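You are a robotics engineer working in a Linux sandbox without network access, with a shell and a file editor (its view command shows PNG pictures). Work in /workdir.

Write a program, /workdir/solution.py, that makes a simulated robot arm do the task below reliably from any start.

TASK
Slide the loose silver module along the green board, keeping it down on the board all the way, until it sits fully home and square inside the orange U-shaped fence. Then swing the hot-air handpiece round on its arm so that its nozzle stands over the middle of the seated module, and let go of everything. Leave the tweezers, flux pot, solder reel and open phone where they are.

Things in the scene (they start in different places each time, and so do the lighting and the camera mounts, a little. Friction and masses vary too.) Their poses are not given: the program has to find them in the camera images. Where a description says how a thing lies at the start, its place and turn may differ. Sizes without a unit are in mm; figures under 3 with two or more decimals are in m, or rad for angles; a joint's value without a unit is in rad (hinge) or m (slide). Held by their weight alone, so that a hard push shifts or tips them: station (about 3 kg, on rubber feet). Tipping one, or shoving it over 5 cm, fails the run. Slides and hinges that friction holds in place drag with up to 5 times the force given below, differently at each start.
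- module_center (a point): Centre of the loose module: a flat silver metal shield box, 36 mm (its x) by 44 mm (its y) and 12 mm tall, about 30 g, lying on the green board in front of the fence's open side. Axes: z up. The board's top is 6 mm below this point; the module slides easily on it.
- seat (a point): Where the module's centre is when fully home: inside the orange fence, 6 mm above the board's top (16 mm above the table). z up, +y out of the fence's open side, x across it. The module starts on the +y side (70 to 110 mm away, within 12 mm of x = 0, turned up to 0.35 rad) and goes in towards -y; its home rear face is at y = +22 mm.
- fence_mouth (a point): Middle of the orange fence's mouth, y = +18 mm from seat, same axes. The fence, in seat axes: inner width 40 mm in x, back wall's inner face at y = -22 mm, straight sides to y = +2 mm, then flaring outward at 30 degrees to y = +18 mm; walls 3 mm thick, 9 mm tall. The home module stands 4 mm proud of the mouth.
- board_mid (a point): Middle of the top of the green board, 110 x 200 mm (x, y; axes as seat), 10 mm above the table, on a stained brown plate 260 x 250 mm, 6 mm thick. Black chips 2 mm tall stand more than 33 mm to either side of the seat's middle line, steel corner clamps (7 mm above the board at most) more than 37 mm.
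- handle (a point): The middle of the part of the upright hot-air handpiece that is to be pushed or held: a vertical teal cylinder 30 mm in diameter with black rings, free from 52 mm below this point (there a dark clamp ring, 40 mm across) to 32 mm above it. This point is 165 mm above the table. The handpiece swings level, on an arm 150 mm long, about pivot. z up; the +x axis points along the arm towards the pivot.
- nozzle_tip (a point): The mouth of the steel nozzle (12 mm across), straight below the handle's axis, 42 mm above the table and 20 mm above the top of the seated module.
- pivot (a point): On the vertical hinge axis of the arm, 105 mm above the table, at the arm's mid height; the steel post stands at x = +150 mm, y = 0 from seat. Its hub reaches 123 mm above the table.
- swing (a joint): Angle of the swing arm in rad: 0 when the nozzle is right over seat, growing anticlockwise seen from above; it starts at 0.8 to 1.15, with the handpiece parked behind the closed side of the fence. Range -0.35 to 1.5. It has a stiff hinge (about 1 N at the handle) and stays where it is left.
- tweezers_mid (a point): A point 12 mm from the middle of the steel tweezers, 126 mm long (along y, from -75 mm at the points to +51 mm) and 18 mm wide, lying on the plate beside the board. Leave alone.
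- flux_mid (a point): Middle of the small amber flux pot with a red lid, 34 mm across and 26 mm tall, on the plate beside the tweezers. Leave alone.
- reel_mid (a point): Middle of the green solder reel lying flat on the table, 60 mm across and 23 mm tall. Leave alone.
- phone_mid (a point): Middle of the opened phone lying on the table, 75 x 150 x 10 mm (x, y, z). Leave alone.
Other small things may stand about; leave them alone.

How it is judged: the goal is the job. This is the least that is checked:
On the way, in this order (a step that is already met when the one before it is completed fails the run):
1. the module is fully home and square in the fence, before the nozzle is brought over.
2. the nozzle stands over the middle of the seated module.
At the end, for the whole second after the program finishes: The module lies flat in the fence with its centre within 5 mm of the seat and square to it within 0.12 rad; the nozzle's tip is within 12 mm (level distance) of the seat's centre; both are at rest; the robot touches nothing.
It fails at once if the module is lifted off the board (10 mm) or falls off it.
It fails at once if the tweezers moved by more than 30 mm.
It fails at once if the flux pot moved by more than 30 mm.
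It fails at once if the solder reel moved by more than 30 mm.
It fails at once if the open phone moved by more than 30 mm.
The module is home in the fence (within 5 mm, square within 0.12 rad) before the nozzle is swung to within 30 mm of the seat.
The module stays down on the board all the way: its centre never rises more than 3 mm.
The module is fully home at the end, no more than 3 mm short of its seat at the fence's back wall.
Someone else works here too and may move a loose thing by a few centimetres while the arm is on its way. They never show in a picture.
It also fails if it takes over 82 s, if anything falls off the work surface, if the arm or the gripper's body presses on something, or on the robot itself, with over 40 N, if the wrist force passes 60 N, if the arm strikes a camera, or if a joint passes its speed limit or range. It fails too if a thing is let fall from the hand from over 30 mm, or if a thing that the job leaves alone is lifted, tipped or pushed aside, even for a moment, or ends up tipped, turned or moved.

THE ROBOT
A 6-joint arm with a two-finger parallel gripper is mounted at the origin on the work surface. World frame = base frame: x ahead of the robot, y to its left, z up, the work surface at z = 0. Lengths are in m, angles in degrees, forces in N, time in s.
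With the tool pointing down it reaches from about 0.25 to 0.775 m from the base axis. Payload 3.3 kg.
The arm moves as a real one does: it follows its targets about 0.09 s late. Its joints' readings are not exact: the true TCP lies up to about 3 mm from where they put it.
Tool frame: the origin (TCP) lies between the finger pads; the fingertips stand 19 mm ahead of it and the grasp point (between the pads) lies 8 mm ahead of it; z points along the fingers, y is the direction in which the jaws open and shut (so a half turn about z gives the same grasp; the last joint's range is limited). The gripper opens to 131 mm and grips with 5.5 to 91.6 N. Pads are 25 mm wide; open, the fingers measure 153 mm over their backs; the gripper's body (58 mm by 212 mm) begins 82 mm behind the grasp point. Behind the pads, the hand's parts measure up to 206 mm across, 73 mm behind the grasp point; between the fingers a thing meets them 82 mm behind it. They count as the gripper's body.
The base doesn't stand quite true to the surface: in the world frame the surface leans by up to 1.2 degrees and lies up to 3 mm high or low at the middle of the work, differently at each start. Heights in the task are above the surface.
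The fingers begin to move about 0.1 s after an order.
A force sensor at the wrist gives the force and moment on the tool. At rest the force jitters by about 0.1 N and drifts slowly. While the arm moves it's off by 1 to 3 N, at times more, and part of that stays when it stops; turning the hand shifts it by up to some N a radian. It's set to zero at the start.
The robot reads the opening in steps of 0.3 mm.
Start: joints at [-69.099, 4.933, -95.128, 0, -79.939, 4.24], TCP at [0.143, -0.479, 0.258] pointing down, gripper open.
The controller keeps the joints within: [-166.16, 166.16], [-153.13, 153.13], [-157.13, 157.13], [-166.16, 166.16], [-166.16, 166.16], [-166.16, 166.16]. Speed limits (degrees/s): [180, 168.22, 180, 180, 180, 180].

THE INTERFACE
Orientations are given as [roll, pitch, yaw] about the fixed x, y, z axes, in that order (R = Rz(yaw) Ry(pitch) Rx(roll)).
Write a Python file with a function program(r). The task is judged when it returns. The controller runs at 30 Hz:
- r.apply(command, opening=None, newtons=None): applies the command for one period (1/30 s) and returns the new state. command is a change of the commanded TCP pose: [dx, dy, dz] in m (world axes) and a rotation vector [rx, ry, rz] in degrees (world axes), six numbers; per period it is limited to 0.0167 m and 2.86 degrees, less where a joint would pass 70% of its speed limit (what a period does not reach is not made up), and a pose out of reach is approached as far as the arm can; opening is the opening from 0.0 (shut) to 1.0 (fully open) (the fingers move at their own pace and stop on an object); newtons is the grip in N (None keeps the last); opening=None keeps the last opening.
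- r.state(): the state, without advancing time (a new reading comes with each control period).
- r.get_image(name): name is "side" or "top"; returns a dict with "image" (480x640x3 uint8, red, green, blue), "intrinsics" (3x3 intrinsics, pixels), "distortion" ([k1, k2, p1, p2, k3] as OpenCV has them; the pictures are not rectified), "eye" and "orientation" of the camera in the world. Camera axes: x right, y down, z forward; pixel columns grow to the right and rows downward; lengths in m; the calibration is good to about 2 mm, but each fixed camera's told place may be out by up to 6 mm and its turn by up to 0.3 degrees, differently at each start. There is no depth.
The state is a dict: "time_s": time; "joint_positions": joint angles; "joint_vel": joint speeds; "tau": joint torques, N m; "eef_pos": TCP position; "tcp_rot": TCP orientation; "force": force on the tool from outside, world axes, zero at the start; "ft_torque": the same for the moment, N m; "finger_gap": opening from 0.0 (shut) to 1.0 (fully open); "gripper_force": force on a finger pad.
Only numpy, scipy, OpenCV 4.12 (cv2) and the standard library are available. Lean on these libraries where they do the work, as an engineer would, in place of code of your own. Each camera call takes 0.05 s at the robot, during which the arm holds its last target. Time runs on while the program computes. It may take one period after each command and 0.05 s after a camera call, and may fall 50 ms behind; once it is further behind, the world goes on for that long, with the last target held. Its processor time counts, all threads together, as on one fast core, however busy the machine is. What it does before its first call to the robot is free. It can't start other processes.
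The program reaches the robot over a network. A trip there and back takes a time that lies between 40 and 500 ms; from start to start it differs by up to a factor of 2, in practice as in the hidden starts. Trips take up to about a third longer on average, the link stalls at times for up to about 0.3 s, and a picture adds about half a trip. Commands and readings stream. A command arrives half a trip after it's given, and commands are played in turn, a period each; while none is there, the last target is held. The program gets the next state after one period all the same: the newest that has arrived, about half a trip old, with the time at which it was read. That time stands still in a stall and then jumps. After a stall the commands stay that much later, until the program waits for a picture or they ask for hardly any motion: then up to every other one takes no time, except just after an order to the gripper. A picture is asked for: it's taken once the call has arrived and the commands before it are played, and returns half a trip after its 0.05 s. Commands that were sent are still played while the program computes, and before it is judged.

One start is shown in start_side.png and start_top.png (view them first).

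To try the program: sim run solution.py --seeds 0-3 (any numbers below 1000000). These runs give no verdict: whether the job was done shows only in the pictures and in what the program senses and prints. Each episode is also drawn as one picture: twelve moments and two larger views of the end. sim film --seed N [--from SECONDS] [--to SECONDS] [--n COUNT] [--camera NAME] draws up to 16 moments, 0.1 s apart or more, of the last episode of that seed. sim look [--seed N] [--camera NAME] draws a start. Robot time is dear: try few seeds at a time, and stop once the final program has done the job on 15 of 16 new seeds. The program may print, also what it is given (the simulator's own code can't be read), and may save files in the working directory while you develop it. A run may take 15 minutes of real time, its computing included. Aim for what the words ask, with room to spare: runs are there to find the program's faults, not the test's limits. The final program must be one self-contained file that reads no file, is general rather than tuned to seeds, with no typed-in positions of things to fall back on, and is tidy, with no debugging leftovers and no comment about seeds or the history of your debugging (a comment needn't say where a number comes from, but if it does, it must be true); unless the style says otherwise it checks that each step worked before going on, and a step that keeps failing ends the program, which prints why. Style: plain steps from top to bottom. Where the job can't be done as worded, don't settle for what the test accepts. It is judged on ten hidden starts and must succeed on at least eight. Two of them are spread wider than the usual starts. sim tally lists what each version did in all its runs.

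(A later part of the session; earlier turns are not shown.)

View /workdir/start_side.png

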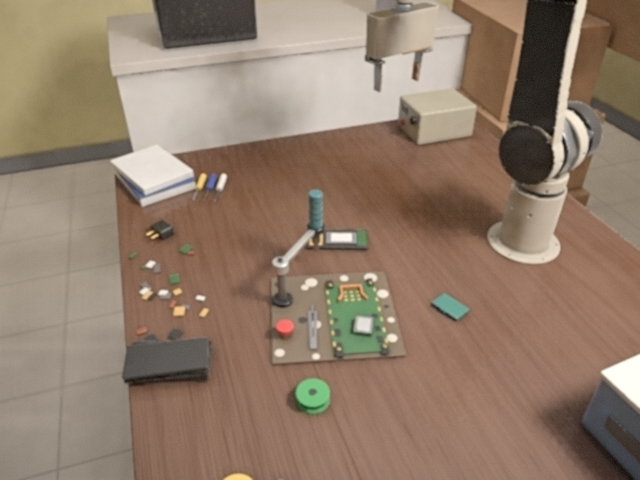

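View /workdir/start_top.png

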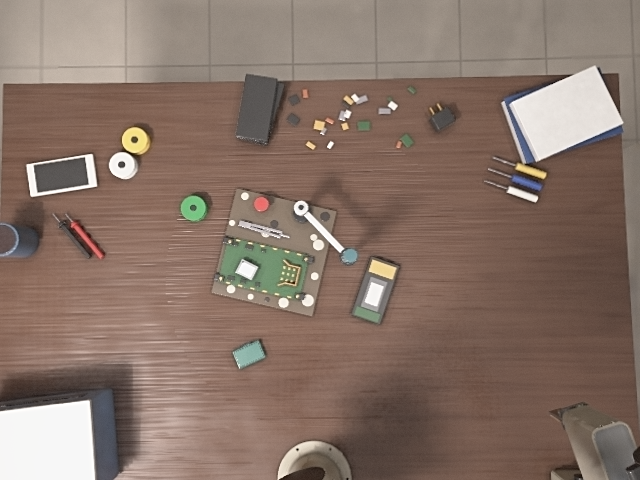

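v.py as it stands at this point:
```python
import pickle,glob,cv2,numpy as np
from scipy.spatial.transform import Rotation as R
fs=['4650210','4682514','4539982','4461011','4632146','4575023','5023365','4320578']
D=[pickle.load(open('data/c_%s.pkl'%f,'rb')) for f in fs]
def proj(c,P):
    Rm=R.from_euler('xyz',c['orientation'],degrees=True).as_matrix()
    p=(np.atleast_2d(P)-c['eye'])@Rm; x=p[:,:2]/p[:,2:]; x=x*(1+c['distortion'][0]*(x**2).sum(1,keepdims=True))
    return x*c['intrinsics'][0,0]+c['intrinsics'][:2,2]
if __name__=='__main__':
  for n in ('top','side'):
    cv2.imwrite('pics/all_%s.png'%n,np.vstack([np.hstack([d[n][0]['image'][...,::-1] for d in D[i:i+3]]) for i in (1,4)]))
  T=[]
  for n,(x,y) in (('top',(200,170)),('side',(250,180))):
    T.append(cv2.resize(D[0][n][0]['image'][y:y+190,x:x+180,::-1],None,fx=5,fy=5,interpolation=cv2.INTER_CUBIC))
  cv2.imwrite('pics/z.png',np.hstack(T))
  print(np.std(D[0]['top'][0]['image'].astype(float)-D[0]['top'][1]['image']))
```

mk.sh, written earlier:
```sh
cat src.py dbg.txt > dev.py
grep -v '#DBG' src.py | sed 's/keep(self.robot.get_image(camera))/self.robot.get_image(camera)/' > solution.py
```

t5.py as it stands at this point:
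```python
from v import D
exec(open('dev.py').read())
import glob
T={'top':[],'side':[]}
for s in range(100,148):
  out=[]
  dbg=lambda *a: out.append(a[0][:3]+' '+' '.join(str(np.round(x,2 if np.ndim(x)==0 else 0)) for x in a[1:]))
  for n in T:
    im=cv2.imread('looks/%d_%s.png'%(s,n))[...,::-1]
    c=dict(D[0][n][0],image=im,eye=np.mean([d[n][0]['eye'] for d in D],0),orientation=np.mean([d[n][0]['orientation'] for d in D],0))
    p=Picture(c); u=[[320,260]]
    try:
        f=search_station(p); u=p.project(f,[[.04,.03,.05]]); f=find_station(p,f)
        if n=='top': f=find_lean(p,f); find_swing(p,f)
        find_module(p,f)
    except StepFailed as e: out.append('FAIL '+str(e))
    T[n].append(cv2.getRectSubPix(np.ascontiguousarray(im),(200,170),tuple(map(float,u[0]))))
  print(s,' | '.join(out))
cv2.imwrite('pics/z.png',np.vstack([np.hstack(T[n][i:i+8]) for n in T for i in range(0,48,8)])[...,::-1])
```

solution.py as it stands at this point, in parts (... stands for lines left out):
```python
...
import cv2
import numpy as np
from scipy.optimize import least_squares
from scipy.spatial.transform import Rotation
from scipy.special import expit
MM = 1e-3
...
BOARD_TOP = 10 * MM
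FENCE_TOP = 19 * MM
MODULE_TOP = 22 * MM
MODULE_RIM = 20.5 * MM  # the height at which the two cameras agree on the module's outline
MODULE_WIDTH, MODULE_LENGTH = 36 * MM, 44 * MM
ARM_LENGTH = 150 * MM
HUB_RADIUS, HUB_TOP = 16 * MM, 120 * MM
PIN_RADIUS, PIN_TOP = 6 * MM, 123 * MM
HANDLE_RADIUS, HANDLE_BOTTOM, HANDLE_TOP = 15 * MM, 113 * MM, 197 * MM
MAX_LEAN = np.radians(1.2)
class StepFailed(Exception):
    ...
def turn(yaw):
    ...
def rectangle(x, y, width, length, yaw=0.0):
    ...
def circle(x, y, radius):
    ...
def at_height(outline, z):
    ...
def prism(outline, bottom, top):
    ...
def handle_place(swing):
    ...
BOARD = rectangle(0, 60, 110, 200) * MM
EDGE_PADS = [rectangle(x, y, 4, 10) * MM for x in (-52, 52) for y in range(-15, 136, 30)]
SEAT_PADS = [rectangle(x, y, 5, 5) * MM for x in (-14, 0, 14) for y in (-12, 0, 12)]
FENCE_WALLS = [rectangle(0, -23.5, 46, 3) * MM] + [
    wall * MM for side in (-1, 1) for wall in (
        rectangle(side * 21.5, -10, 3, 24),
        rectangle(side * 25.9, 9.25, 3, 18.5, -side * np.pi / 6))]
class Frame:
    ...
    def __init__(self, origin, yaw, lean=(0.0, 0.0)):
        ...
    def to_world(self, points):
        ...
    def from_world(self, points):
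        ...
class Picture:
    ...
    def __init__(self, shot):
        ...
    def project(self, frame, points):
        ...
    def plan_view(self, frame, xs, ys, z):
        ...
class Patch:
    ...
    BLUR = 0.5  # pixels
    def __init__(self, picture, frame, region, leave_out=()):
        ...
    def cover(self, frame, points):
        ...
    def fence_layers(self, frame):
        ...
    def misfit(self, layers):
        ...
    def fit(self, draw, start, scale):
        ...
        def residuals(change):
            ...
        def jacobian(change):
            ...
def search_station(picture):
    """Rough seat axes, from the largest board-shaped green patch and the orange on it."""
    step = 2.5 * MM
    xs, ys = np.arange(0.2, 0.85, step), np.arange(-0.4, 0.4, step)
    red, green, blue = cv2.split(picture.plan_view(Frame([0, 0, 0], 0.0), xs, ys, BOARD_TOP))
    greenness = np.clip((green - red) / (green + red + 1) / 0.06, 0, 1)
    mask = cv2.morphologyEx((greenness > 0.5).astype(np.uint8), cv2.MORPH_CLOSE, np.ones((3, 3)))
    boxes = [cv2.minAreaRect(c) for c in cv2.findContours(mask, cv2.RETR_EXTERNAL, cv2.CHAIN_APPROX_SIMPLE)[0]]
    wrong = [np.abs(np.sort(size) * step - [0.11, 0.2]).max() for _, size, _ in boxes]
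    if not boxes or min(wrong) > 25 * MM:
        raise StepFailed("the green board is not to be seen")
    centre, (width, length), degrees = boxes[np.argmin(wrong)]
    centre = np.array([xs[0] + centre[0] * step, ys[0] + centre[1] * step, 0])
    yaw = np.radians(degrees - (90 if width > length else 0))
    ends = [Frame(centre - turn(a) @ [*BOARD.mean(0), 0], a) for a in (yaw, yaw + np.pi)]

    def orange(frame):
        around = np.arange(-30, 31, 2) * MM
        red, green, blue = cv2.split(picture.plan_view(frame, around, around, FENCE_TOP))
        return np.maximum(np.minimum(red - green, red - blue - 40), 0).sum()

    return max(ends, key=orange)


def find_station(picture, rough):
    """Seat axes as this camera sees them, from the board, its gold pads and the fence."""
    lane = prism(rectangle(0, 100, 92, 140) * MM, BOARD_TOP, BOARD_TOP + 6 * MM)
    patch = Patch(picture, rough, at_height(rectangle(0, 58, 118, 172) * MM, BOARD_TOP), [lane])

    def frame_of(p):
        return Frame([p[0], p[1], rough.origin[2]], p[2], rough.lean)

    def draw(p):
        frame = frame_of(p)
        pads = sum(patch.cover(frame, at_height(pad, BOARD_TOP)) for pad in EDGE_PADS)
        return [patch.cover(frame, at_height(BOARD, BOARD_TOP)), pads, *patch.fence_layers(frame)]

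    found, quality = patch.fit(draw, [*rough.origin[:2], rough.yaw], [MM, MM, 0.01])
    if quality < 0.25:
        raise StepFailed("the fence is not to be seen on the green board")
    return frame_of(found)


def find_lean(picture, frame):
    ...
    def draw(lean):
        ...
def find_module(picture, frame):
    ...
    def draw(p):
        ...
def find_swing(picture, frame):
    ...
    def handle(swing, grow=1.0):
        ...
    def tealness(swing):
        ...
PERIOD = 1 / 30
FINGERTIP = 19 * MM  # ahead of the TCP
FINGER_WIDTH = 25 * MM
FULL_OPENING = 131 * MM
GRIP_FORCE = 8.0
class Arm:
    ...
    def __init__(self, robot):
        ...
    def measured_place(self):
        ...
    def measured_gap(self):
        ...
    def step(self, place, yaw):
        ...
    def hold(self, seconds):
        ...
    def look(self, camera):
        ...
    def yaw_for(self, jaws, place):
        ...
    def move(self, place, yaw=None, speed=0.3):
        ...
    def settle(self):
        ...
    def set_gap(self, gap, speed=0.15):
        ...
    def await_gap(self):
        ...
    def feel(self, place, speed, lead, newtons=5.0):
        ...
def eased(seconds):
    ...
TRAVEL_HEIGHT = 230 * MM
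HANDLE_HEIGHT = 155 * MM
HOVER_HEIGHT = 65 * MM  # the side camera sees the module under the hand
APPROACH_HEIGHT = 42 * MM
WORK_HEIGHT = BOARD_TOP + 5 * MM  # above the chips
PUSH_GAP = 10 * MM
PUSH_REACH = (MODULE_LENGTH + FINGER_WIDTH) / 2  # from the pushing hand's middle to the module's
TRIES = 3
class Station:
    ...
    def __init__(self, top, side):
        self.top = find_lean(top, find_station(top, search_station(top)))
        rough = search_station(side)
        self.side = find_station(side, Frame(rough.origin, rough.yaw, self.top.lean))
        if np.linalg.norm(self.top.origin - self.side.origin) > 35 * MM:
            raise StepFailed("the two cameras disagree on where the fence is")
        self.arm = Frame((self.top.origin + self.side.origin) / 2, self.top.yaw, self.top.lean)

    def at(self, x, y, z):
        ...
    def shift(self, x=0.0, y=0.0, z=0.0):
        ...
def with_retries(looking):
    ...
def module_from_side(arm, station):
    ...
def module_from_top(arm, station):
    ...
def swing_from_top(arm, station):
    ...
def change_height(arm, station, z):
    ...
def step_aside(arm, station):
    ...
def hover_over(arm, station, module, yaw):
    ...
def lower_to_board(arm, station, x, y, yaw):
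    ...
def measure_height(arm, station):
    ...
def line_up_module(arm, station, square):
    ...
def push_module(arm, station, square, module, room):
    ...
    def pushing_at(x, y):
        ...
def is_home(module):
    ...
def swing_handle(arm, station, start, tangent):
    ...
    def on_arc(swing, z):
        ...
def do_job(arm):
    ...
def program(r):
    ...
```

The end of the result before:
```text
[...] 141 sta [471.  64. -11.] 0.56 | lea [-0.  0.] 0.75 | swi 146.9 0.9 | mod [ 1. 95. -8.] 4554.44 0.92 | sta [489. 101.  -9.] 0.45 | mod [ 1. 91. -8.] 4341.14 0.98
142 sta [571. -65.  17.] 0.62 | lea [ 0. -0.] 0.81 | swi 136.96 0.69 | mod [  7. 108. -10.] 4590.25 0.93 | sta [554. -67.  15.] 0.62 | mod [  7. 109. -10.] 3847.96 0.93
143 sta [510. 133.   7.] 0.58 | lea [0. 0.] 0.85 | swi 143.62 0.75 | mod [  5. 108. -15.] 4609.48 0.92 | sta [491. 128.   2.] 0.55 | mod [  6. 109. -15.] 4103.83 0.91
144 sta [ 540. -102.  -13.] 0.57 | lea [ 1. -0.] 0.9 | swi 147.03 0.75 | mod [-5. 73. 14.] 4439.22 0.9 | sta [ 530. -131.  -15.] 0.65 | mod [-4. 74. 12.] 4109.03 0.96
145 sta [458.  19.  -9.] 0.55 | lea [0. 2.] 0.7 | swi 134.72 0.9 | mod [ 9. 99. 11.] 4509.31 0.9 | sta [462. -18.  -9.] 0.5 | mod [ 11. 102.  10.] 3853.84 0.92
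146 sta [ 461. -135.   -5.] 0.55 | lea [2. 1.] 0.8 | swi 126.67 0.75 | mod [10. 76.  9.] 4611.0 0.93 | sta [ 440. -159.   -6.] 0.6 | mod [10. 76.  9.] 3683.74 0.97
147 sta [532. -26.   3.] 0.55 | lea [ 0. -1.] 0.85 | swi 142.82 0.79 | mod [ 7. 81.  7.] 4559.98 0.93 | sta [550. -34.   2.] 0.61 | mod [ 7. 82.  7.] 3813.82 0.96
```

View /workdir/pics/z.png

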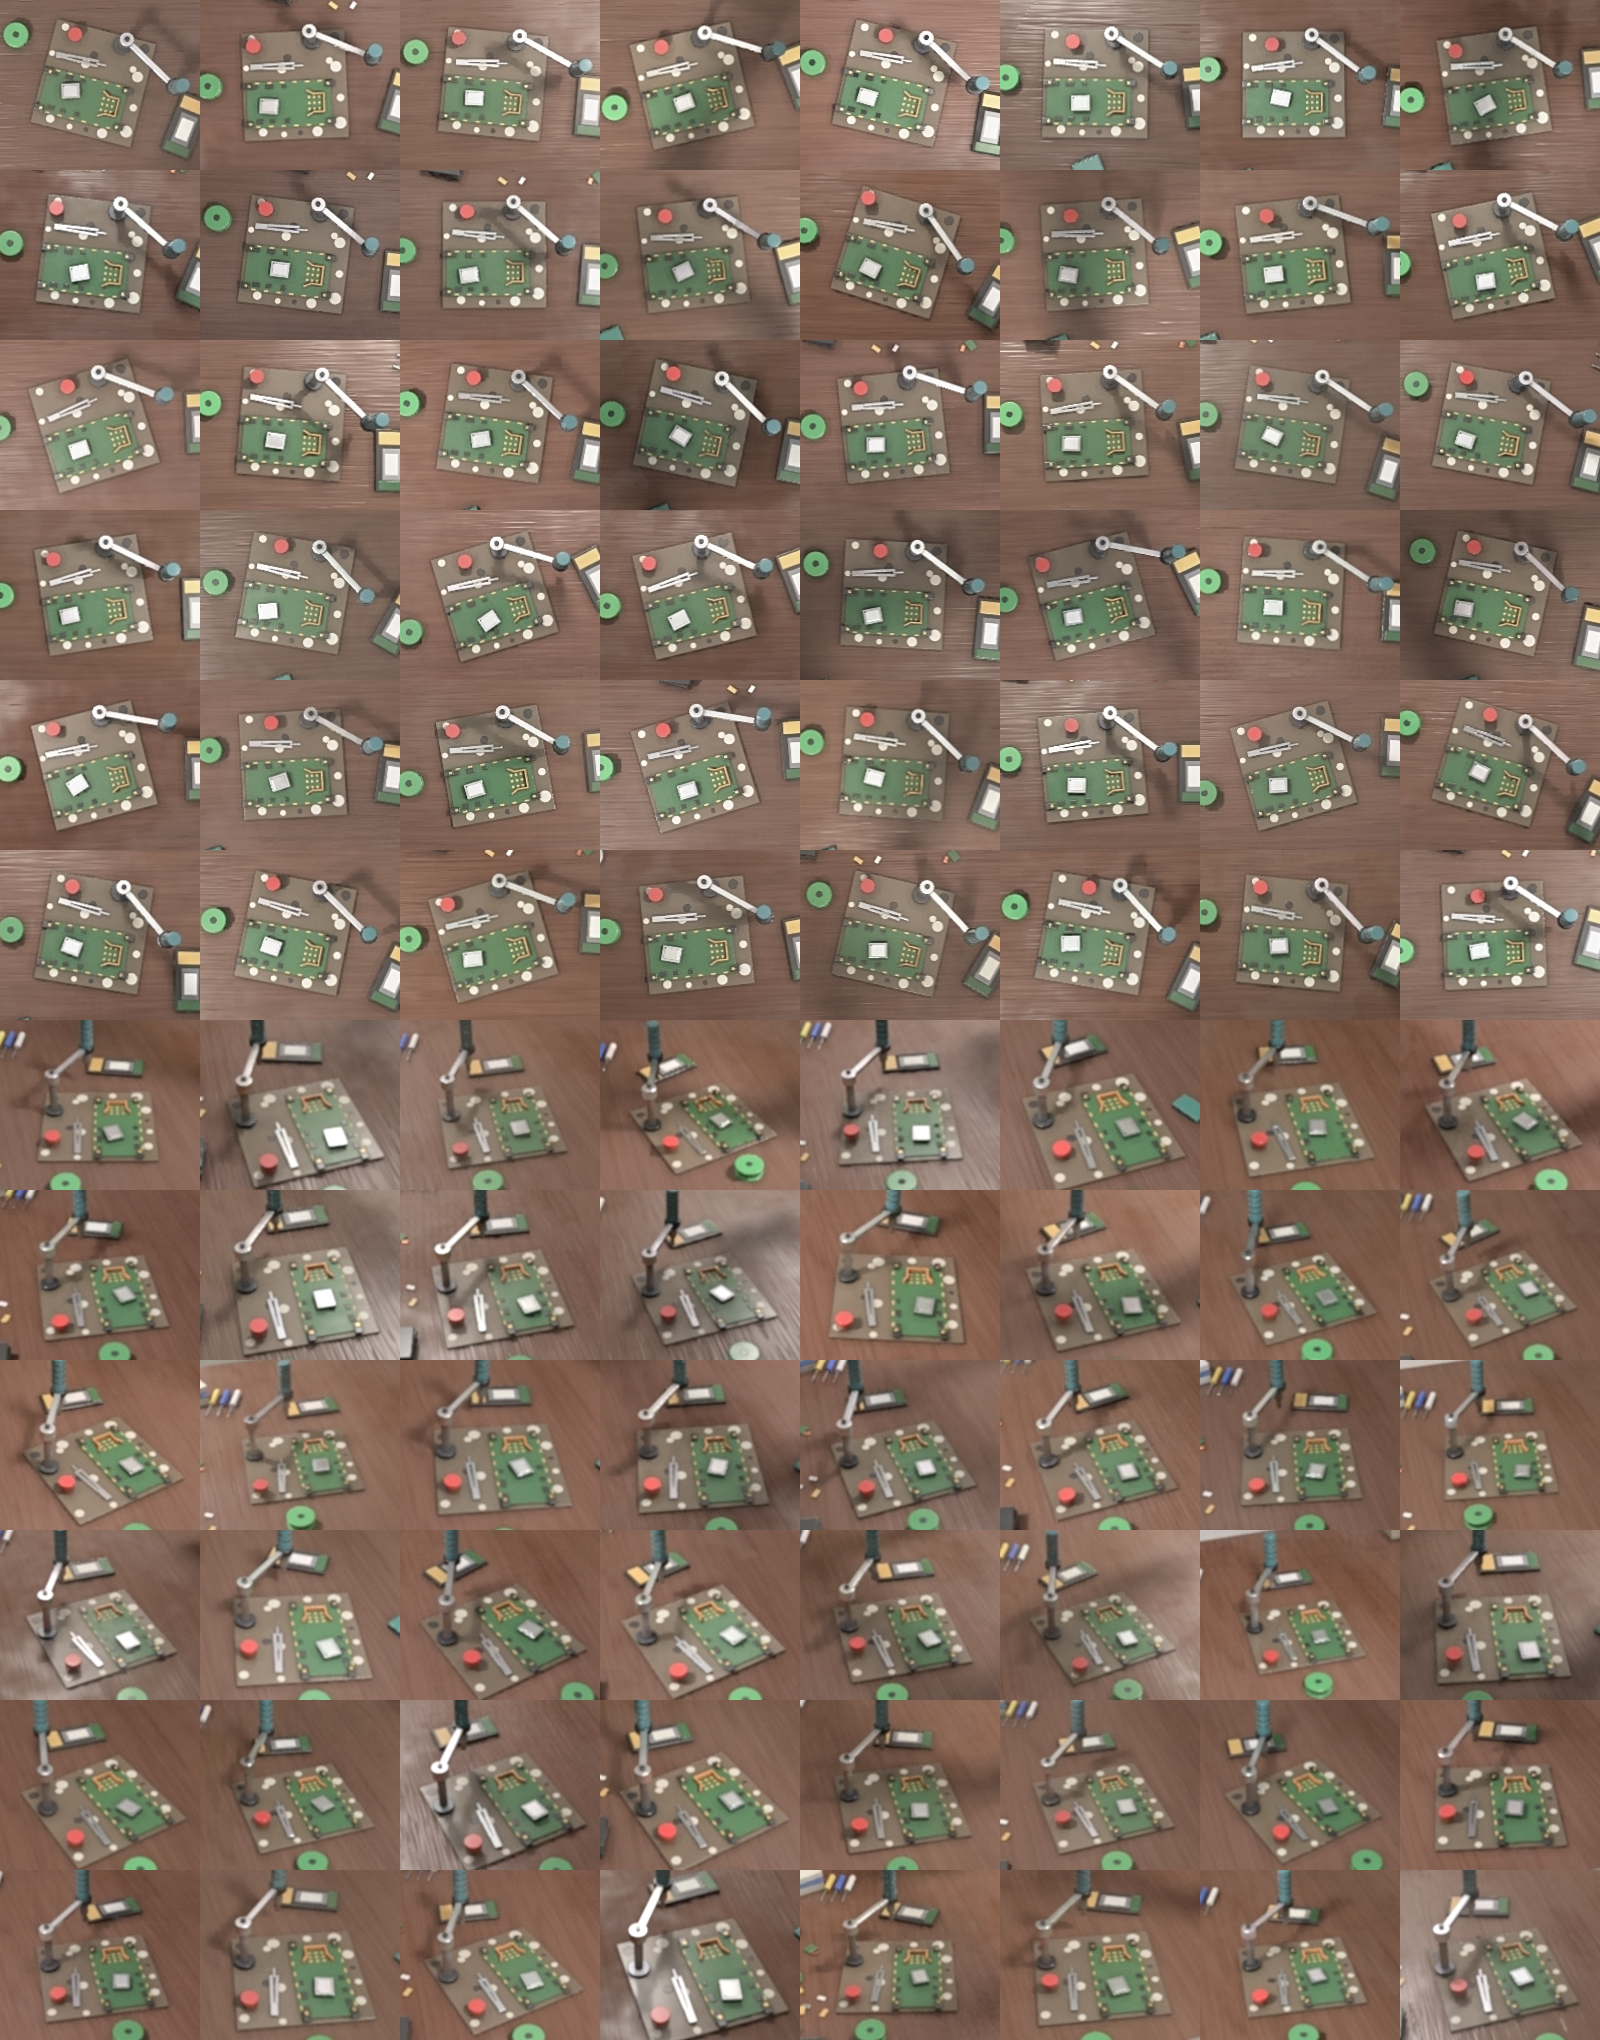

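```bash
cd /workdir; python3 - <<'E'
s=open('src.py').read()
def rep(a,b):
    global s
    assert s.count(a)==1,a
    s=s.replace(a,b)
rep('''def find_station(picture, rough):
    """Seat axes as this camera sees them, from the board, its gold pads and the fence."""
''','''def match_pads(picture, rough, turns):
    """Better seat axes, from the pattern of gold pads, which shows even where glare hides the green."""
    reach = 24  # the search, and the grids below, go in steps of 1 mm
    xs, ys = np.arange(-60 - reach, 61 + reach) * MM, np.arange(-25 - reach, 146 + reach) * MM
    template = np.zeros((len(ys) - 2 * reach, len(xs) - 2 * reach), np.float32)
    for pad in EDGE_PADS + SEAT_PADS:
        cv2.fillConvexPoly(template, np.rint((pad - [xs[reach], ys[reach]]) / MM).astype(np.int32), 1)
    matches = []
    for change in turns:
        frame = Frame(rough.origin, rough.yaw + change, rough.lean)
        green = picture.plan_view(frame, xs, ys, BOARD_TOP)[..., 1]
        spots = np.clip(cv2.morphologyEx(green, cv2.MORPH_TOPHAT, np.ones((11, 11))), 0, 50)
        _, score, _, corner = cv2.minMaxLoc(cv2.matchTemplate(spots, template, cv2.TM_CCOEFF))
        shift = turn(frame.yaw) @ [corner[0] - reach, corner[1] - reach, 0] * MM
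        matches.append((score, Frame(frame.origin + shift, frame.yaw, frame.lean)))
    return max(matches, key=lambda match: match[0])[1]


def find_station(picture, rough):
    """Seat axes as this camera sees them, from the board, its gold pads and the fence."""
''')
a=s.index("        self.top = find_lean"); b=s.index("        self.arm = Frame(")
s=s[:a]+'''        rough = match_pads(top, search_station(top), turns=np.arange(-5, 6) * 0.025)
        self.top = find_lean(top, find_station(top, rough))
        self.side = find_station(side, match_pads(side, self.top, turns=[0.0]))
        dbg("top-side", (self.top.origin - self.side.origin) @ self.top.axes * 1e3)  #DBG
        if abs(self.top.yaw - self.side.yaw) > 0.05:
            raise StepFailed("the two cameras disagree on how the board lies")
'''+s[b:]
rep("min(wrong) > 25 * MM","min(wrong) > 40 * MM")
rep("from the largest board-shaped green patch","from the most board-shaped green patch")
open('src.py','w').write(s)
E
sh mk.sh; cat > t5.py <<'E'
from v import D
src=open('dev.py').read()
exec(src)
wide={}; exec(src.replace('reach = 24','reach = 75'),wide)
dbg=lambda *a:0
for d in D:
    st=Station(Picture(d['top'][0]),Picture(d['side'][0])); print(st.top.origin*1e3,st.side.origin*1e3,np.degrees([st.top.yaw,st.side.yaw]))
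for s in range(100,148):
  out=[]
  dbg=lambda *a: out.append(round(a[-1],2))
  P={}
  for n in ('top','side'):
    im=cv2.imread('looks/%d_%s.png'%(s,n))[...,::-1]
    P[n]=Picture(dict(D[0][n][0],image=im,eye=np.mean([d[n][0]['eye'] for d in D],0),orientation=np.mean([d[n][0]['orientation'] for d in D],0)))
  r0=search_station(P['top']); r=match_pads(P['top'],r0,np.arange(-5,6)*.025); ft=find_station(P['top'],r)
  r2=wide['match_pads'](P['side'],ft,[-.05,-.025,0,.025,.05]); fs=find_station(P['side'],r2)
  print(s,(ft.origin-r.origin)[:2]*1e3,(fs.origin-r2.origin)[:2]*1e3,'%.1f'%np.degrees(fs.yaw-ft.yaw),(find_module(P['side'],fs)-find_module(P['top'],ft))*[1e3,1e3,57],np.array(out))
E
python3 t5.py
```

```text
[472.2   42.41   0.  ] [465.25  39.95   0.  ] [-16.81 -16.52]
[560.15  50.13   0.  ] [564.26  42.07   0.  ] [15.35 15.52]
[510.62 -96.47   0.  ] [515.67 -86.08   0.  ] [-14.13 -13.62]
[ 489.95 -100.49    0.  ] [488.94 -95.91   0.  ] [2.77 2.82]
[514.13 -38.79   0.  ] [519.67 -39.3    0.  ] [-14.68 -14.05]
[442.83 -31.58   0.  ] [445.47 -30.48   0.  ] [-7.64 -7.15]
[ 505.24 -168.12    0.  ] [ 504.68 -165.44    0.  ] [-3.98 -4.31]
[502.71  14.69   0.  ] [505.36  14.99   0.  ] [-9.37 -8.97]
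100 [-0.12  0.22] [-0.43 -0.28] -1.4 [ 0.71 -0.93  1.12] [0.55 0.38 0.94 0.92]
101 [0.44 0.13] [0.63 3.51] -1.5 [-2.15 -4.2   0.81] [0.58 0.46 0.88 0.93]
102 [-0.57  0.82] [0.23 0.72] 1.4 [ 1.05 -0.06 -0.4 ] [0.49 0.63 0.95 0.92]
103 [-0.26 -0.17] [0.46 0.79] 0.7 [0.05 0.61 1.03] [0.51 0.5  0.92 0.94]
104 [ 0.11 -0.19] [-0.45  1.93] 0.6 [ 0.1   1.31 -0.2 ] [0.63 0.65 0.92 0.94]
105 [ 0.06 -0.01] [-0.1  -0.15] 2.1 [ 0.62 -0.15  0.12] [0.53 0.61 0.97 0.93]
106 [-0.43  0.79] [-1.88  0.06] -4.3 [1.01 2.66 0.75] [0.5  0.54 0.92 0.93]
107 [-0.06  0.64] [-0.29 -0.4 ] 0.7 [ 0.72  0.76 -0.85] [0.48 0.41 0.95 0.94]
108 [-0.67  0.37] [0.54 0.34] 0.7 [-0.78 -0.76 -0.71] [0.56 0.63 0.96 0.93]
109 [ 0.13 -0.41] [1.49 4.37] -0.4 [-4.4  -5.14  2.16] [0.57 0.49 0.95 0.93]
110 [ 0.21 -0.11] [-0.35  1.18] -1.8 [1.13 1.68 0.16] [0.57 0.54 0.93 0.92]
111 [-0.44 -0.27] [1.62 4.54] -5.2 [-6.37 -4.02  3.84] [0.48 0.56 0.97 0.95]
112 [0.18 0.39] [0.04 0.06] -1.3 [-0.36  1.96 -0.08] [0.54 0.6  0.93 0.93]
113 [-0.4  0.4] [-0.47  0.62] -1.9 [-0.28  2.65 -1.05] [0.56 0.48 0.96 0.93]
114 [ 0.28 -0.22] [-0.79 -0.39] 1.4 [ 0.15 -1.52 -1.01] [0.59 0.59 0.95 0.93]
115 [-0.94  0.25] [-0.51 -0.04] -0.3 [-0.32 -0.33 -0.66] [0.56 0.47 0.95 0.94]
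116 [-0.11 -0.35] [-0.91  0.2 ] -1.0 [ 1.3  -1.45 -0.82] [0.58 0.44 0.97 0.93]
117 [-0.08  0.73] [-0.94  0.58] 1.1 [ 1.21  0.02 -0.18] [0.58 0.43 0.93 0.92]
118 [0.63 0.44] [-0.45  0.74] -2.0 [-0.31  1.19  0.48] [0.55 0.61 0.94 0.92]
119 [-0.44 -0.35] [-0.26  0.18] 1.3 [ 0.36 -0.69  0.66] [0.57 0.6  0.97 0.95]
120 [ 0.02 -0.07] [0.14 0.59] -1.0 [ 0.79  1.12 -1.98] [0.56 0.67 0.96 0.93]
121 [-0.65 -0.38] [-0.18 -0.5 ] 0.4 [ 0.4  -2.11 -0.49] [0.57 0.49 0.97 0.91]
122 [0.24 0.78] [-0.76  0.43] -2.1 [ 1.9   2.75 -0.9 ] [0.51 0.54 0.92 0.93]
123 [ 0.57 -0.21] [0.04 0.35] 1.2 [ 0.96  4.07 -1.23] [0.49 0.58 0.93 0.92]
124 [-0.24 -0.1 ] [-0.14  0.51] -0.0 [ 0.91 -0.81 -0.05] [0.61 0.65 0.93 0.94]
125 [0.55 0.11] [-0.98  0.21] -2.0 [-0.05  0.    0.68] [0.55 0.62 0.95 0.93]
126 [0.17 0.56] [-0.23  0.33] -1.8 [ 2.54  2.62 -1.86] [0.51 0.54 0.89 0.94]
127 [-0.29 -0.04] [0.21 0.8 ] 0.4 [ 0.73  0.13 -1.58] [0.54 0.53 0.93 0.93]
128 [-0.95 -0.17] [0.17 0.15] 0.4 [-2.12  4.65 -0.83] [0.45 0.43 0.92 0.93]
129 [-0.28  0.13] [-0.49 -0.06] -3.8 [ 0.47  3.53 -1.66] [0.58 0.43 0.94 0.92]
130 [0.03 0.11] [-1.28 -0.4 ] 2.9 [ 1.06  2.16 -1.19] [0.51 0.43 0.91 0.92]
131 [ 0.04 -0.12] [0.1  2.29] 0.9 [-0.16 -4.01 -0.71] [0.55 0.42 0.96 0.92]
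132 [0.38 0.49] [-0.86 -0.  ] 0.3 [ 0.34 -2.74 -0.38] [0.56 0.51 0.98 0.93]
133 [-1.01  0.27] [-0.66  0.48] 0.1 [-0.58  1.31 -0.37] [0.54 0.6  0.94 0.91]
134 [0.02 0.23] [0.06 0.53] 0.7 [1.17 0.22 0.87] [0.6  0.56 0.95 0.93]
135 [-0.13  0.31] [-0.96 -0.05] -1.5 [0.11 1.   0.17] [0.6  0.53 0.95 0.94]
136 [-0.2  -0.39] [0.19 0.29] -0.7 [1.23 3.88 0.01] [0.52 0.49 0.93 0.93]
137 [0.65 0.39] [-0.53 -0.13] -1.2 [ 0.07 -0.87 -0.12] [0.47 0.41 0.98 0.91]
138 [-0.5   0.26] [-0.34 -0.54] 0.6 [1.11 0.96 0.02] [0.55 0.54 0.96 0.93]
139 [-0.13 -0.16] [-0.38  0.73] 2.7 [ 0.43  4.28 -1.01] [0.51 0.46 0.94 0.9 ]
140 [ 0.43 -0.14] [0.16 0.06] 3.2 [ 1.02 -1.32  0.45] [0.55 0.53 0.96 0.95]
141 [-0.24  0.49] [0.09 0.02] 1.6 [ 0.57 -3.63 -0.32] [0.56 0.43 0.98 0.92]
142 [ 0.11 -0.33] [-1.46  0.22] -1.9 [0.49 0.69 0.31] [0.62 0.53 0.93 0.93]
143 [-0.05 -0.42] [-1.61  0.08] -4.5 [0.87 1.79 0.28] [0.58 0.58 0.91 0.92]
144 [ 0.09 -0.44] [0.32 0.57] -2.2 [ 1.05  0.87 -1.47] [0.57 0.65 0.96 0.9 ]
145 [0.25 0.37] [-0.01  0.05] -0.5 [1.   3.76 0.04] [0.55 0.51 0.92 0.91]
146 [-0.34  0.19] [0.56 0.05] -0.8 [-0.01  0.34 -0.1 ] [0.59 0.59 0.97 0.93]
147 [0.54 0.06] [-0.99  0.16] -0.5 [ 0.63  0.87 -0.28] [0.55 0.63 0.96 0.93]
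```

```bash
cd /workdir; python3 - <<'E'
s=open('src.py').read()
def rep(a,b):
    global s
    assert s.count(a)==1,a
    s=s.replace(a,b)
rep('''        return [patch.cover(frame, at_height(BOARD, BOARD_TOP)), pads, *patch.fence_layers(frame)]
''','''        return [patch.cover(frame, at_height(BOARD, BOARD_TOP)), pads, *patch.fence_layers(frame), *glare]
''')
rep('''BOARD_TOP), [lane])
''','''BOARD_TOP), [lane])
    across, down = (patch.pixels - patch.pixels.mean(1, keepdims=True)) / 30
    glare = [across, down, across * across, across * down, down * down]
''')
open('src.py','w').write(s)
s=open('t5.py').read()
s=s.replace("for s in range(100,148):","T=[]\nfor s in range(100,148):")
s+='''  if s in (101,109,111,128,139,106):
    p=P['side'];fr=fs;m=find_module(p,fs)
    c=p.project(fr,[[0,.06,.015]])[0].astype(int)-[50,50]; S=6
    im=cv2.resize(p.rgb[c[1]:c[1]+100,c[0]:c[0]+100].astype('u1'),None,fx=S,fy=S,interpolation=cv2.INTER_CUBIC)
    for Q in [at_height(w,FENCE_TOP) for w in FENCE_WALLS]+[at_height(w,BOARD_TOP) for w in EDGE_PADS]+[at_height(rectangle(m[0],m[1],.036,.044,m[2]),MODULE_RIM)]:
        cv2.polylines(im,[np.rint(((p.project(fr,Q)-c+.5)*S-.5)*16).astype('i4')],True,(255,0,255),1,cv2.LINE_AA,4)
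    T.append(im)
cv2.imwrite('pics/z.png',np.vstack([np.hstack(T[:3]),np.hstack(T[3:])])[...,::-1])
'''
open('t5.py','w').write(s)
E
sh mk.sh; python3 t5.py | head -22
```

```bash
cd /workdir; python3 t5.py | tail -34
```

View /workdir/pics/z.png

```text
[472.18  42.38   0.  ] [465.21  39.8    0.  ] [-16.84 -16.52]
[560.16  50.13   0.  ] [564.32  42.05   0.  ] [15.36 15.34]
[510.61 -96.51   0.  ] [515.63 -86.23   0.  ] [-14.12 -13.61]
[ 489.93 -100.53    0.  ] [488.93 -96.11   0.  ] [2.75 2.82]
[514.16 -38.77   0.  ] [519.78 -39.41   0.  ] [-14.74 -14.09]
[442.83 -31.59   0.  ] [445.47 -30.61   0.  ] [-7.64 -7.14]
[ 505.32 -168.11    0.  ] [ 504.82 -165.47    0.  ] [-4.07 -4.34]
[502.69  14.63   0.  ] [505.34  14.87   0.  ] [-9.36 -8.99]
100 [-0.13  0.21] [-0.47 -0.55] -1.4 [ 0.66 -0.65  1.13] [0.59 0.48 0.94 0.92]
101 [0.45 0.06] [0.13 3.48] 0.2 [ 1.49 -4.01 -0.88] [0.6  0.72 0.88 0.93]
102 [-0.58  0.82] [0.21 0.62] 1.4 [ 0.96  0.04 -0.32] [0.51 0.65 0.95 0.92]
103 [-0.26 -0.25] [0.4  0.82] 0.6 [-0.09  0.6   1.2 ] [0.58 0.59 0.92 0.94]
104 [ 0.09 -0.24] [-0.45  1.9 ] 0.7 [ 0.31  1.35 -0.28] [0.65 0.76 0.92 0.93]
105 [ 0.07 -0.12] [-0.15 -0.16] 2.1 [ 0.7  -0.13  0.17] [0.56 0.67 0.97 0.93]
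106 [-0.43  0.82] [-1.82  0.01] -4.5 [0.66 2.73 1.  ] [0.55 0.65 0.92 0.93]
107 [-0.03  0.71] [0.07 0.06] 0.7 [ 0.16  0.32 -0.79] [0.55 0.58 0.95 0.94]
108 [-0.69  0.26] [0.53 0.37] 0.7 [-0.83 -0.79 -0.63] [0.6  0.66 0.96 0.93]
109 [ 0.12 -0.45] [1.12 4.07] 3.4 [ 0.86 -4.85 -1.7 ] [0.58 0.66 0.95 0.93]
110 [ 0.27 -0.2 ] [-0.49  0.93] -2.0 [0.9  1.89 0.27] [0.64 0.68 0.93 0.93]
111 [-0.44 -0.24] [-0.35  3.74] -1.4 [ 0.34 -3.57 -0.05] [0.54 0.73 0.97 0.95]
112 [0.17 0.32] [0.07 0.09] -1.3 [-0.4   1.88 -0.02] [0.58 0.63 0.92 0.93]
113 [-0.4   0.46] [-0.33  0.79] -2.0 [-0.62  2.53 -0.9 ] [0.6  0.61 0.96 0.93]
```

```text
114 [ 0.26 -0.31] [-0.73 -0.4 ] 1.3 [ 0.03 -1.55 -0.94] [0.62 0.66 0.95 0.93]
115 [-0.91  0.11] [-0.68  0.02] -0.6 [-0.6  -0.39 -0.38] [0.6  0.57 0.95 0.94]
116 [-0.1  -0.44] [-0.71  0.4 ] -1.1 [ 0.9  -1.59 -0.72] [0.62 0.59 0.97 0.93]
117 [-0.05  0.61] [-0.92  0.54] 1.0 [ 1.07 -0.04 -0.07] [0.63 0.55 0.92 0.91]
118 [0.6  0.41] [-0.44  0.71] -2.0 [-0.33  1.22  0.47] [0.61 0.66 0.94 0.92]
119 [-0.45 -0.34] [-0.11  1.29] 1.2 [ 0.33 -0.79  0.73] [0.6  0.58 0.97 0.95]
120 [-0.   -0.06] [0.16 0.52] -1.0 [ 0.66  1.19 -1.9 ] [0.57 0.71 0.96 0.93]
121 [-0.64 -0.42] [-0.22 -0.77] 0.4 [ 0.38 -1.82 -0.36] [0.62 0.58 0.97 0.91]
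122 [0.26 0.77] [-0.82  0.25] -2.1 [ 1.86  2.94 -0.84] [0.54 0.61 0.92 0.93]
123 [ 0.58 -0.24] [0.01 0.27] 1.3 [ 1.05  4.13 -1.47] [0.52 0.63 0.93 0.92]
124 [-0.24 -0.11] [-0.15  0.45] -0.1 [ 0.68 -0.86  0.07] [0.63 0.67 0.93 0.94]
125 [0.52 0.03] [-0.97  0.2 ] -1.9 [0.   0.01 0.65] [0.62 0.68 0.95 0.93]
126 [0.14 0.52] [-0.2   0.34] -2.0 [ 2.18  2.58 -1.61] [0.53 0.61 0.89 0.94]
127 [-0.3  -0.09] [ 0.42 -0.24] 0.2 [ 0.45  0.16 -1.38] [0.56 0.65 0.93 0.93]
128 [-0.89 -0.15] [-0.35  0.41] 1.2 [-0.05  4.64 -1.82] [0.58 0.72 0.93 0.93]
129 [-0.25  0.06] [-1.1  -0.31] -3.9 [ 0.7   3.57 -1.47] [0.67 0.76 0.94 0.92]
130 [0.01 0.1 ] [-1.28 -0.62] 2.8 [ 0.86  2.33 -1.07] [0.56 0.53 0.91 0.92]
131 [ 0.04 -0.14] [0.05 2.09] 0.9 [-0.09 -3.81 -0.75] [0.6  0.53 0.96 0.92]
132 [0.42 0.43] [-0.53 -0.92] 0.1 [ 0.03 -2.77 -0.24] [0.59 0.62 0.98 0.93]
133 [-1.03  0.29] [-0.64  0.35] 0.0 [-0.67  1.45 -0.34] [0.57 0.68 0.94 0.91]
134 [0.07 0.17] [-0.    0.61] 0.5 [0.91 0.17 1.06] [0.66 0.66 0.95 0.93]
135 [-0.13  0.3 ] [-0.89 -0.01] -1.6 [-0.07  0.99  0.32] [0.63 0.63 0.95 0.94]
136 [-0.22 -0.5 ] [-0.06 -0.02] -0.5 [ 1.66  4.13 -0.16] [0.63 0.64 0.93 0.93]
137 [0.67 0.37] [-0.53 -0.26] -1.1 [ 0.14 -0.74 -0.16] [0.49 0.48 0.98 0.91]
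138 [-0.49  0.25] [-0.24 -0.51] 0.5 [0.84 1.02 0.11] [0.59 0.63 0.96 0.93]
139 [-0.14 -0.22] [-0.62 -0.19] 2.8 [ 0.52  4.27 -1.03] [0.55 0.49 0.94 0.9 ]
140 [ 0.41 -0.23] [ 0.15 -0.  ] 3.2 [ 0.92 -1.26  0.48] [0.57 0.58 0.96 0.95]
141 [-0.25  0.44] [0.1  0.03] 1.5 [ 0.51 -3.65 -0.28] [0.62 0.47 0.98 0.92]
142 [ 0.15 -0.4 ] [-1.38  0.3 ] -2.0 [0.22 0.64 0.4 ] [0.64 0.65 0.93 0.93]
143 [-0.04 -0.48] [-1.71  0.03] -4.8 [0.49 1.96 0.5 ] [0.59 0.64 0.91 0.92]
144 [ 0.05 -0.44] [0.33 0.55] -2.2 [ 1.02  0.88 -1.46] [0.62 0.66 0.96 0.9 ]
145 [0.24 0.29] [-0.08  0.19] -0.1 [ 1.76  3.59 -0.33] [0.6  0.59 0.92 0.91]
146 [-0.35  0.13] [ 0.47 -0.02] -0.7 [ 0.19  0.43 -0.21] [0.61 0.63 0.97 0.93]
147 [ 0.51 -0.  ] [-1.01 -0.08] -0.6 [ 0.52  1.13 -0.17] [0.62 0.73 0.96 0.93]
```

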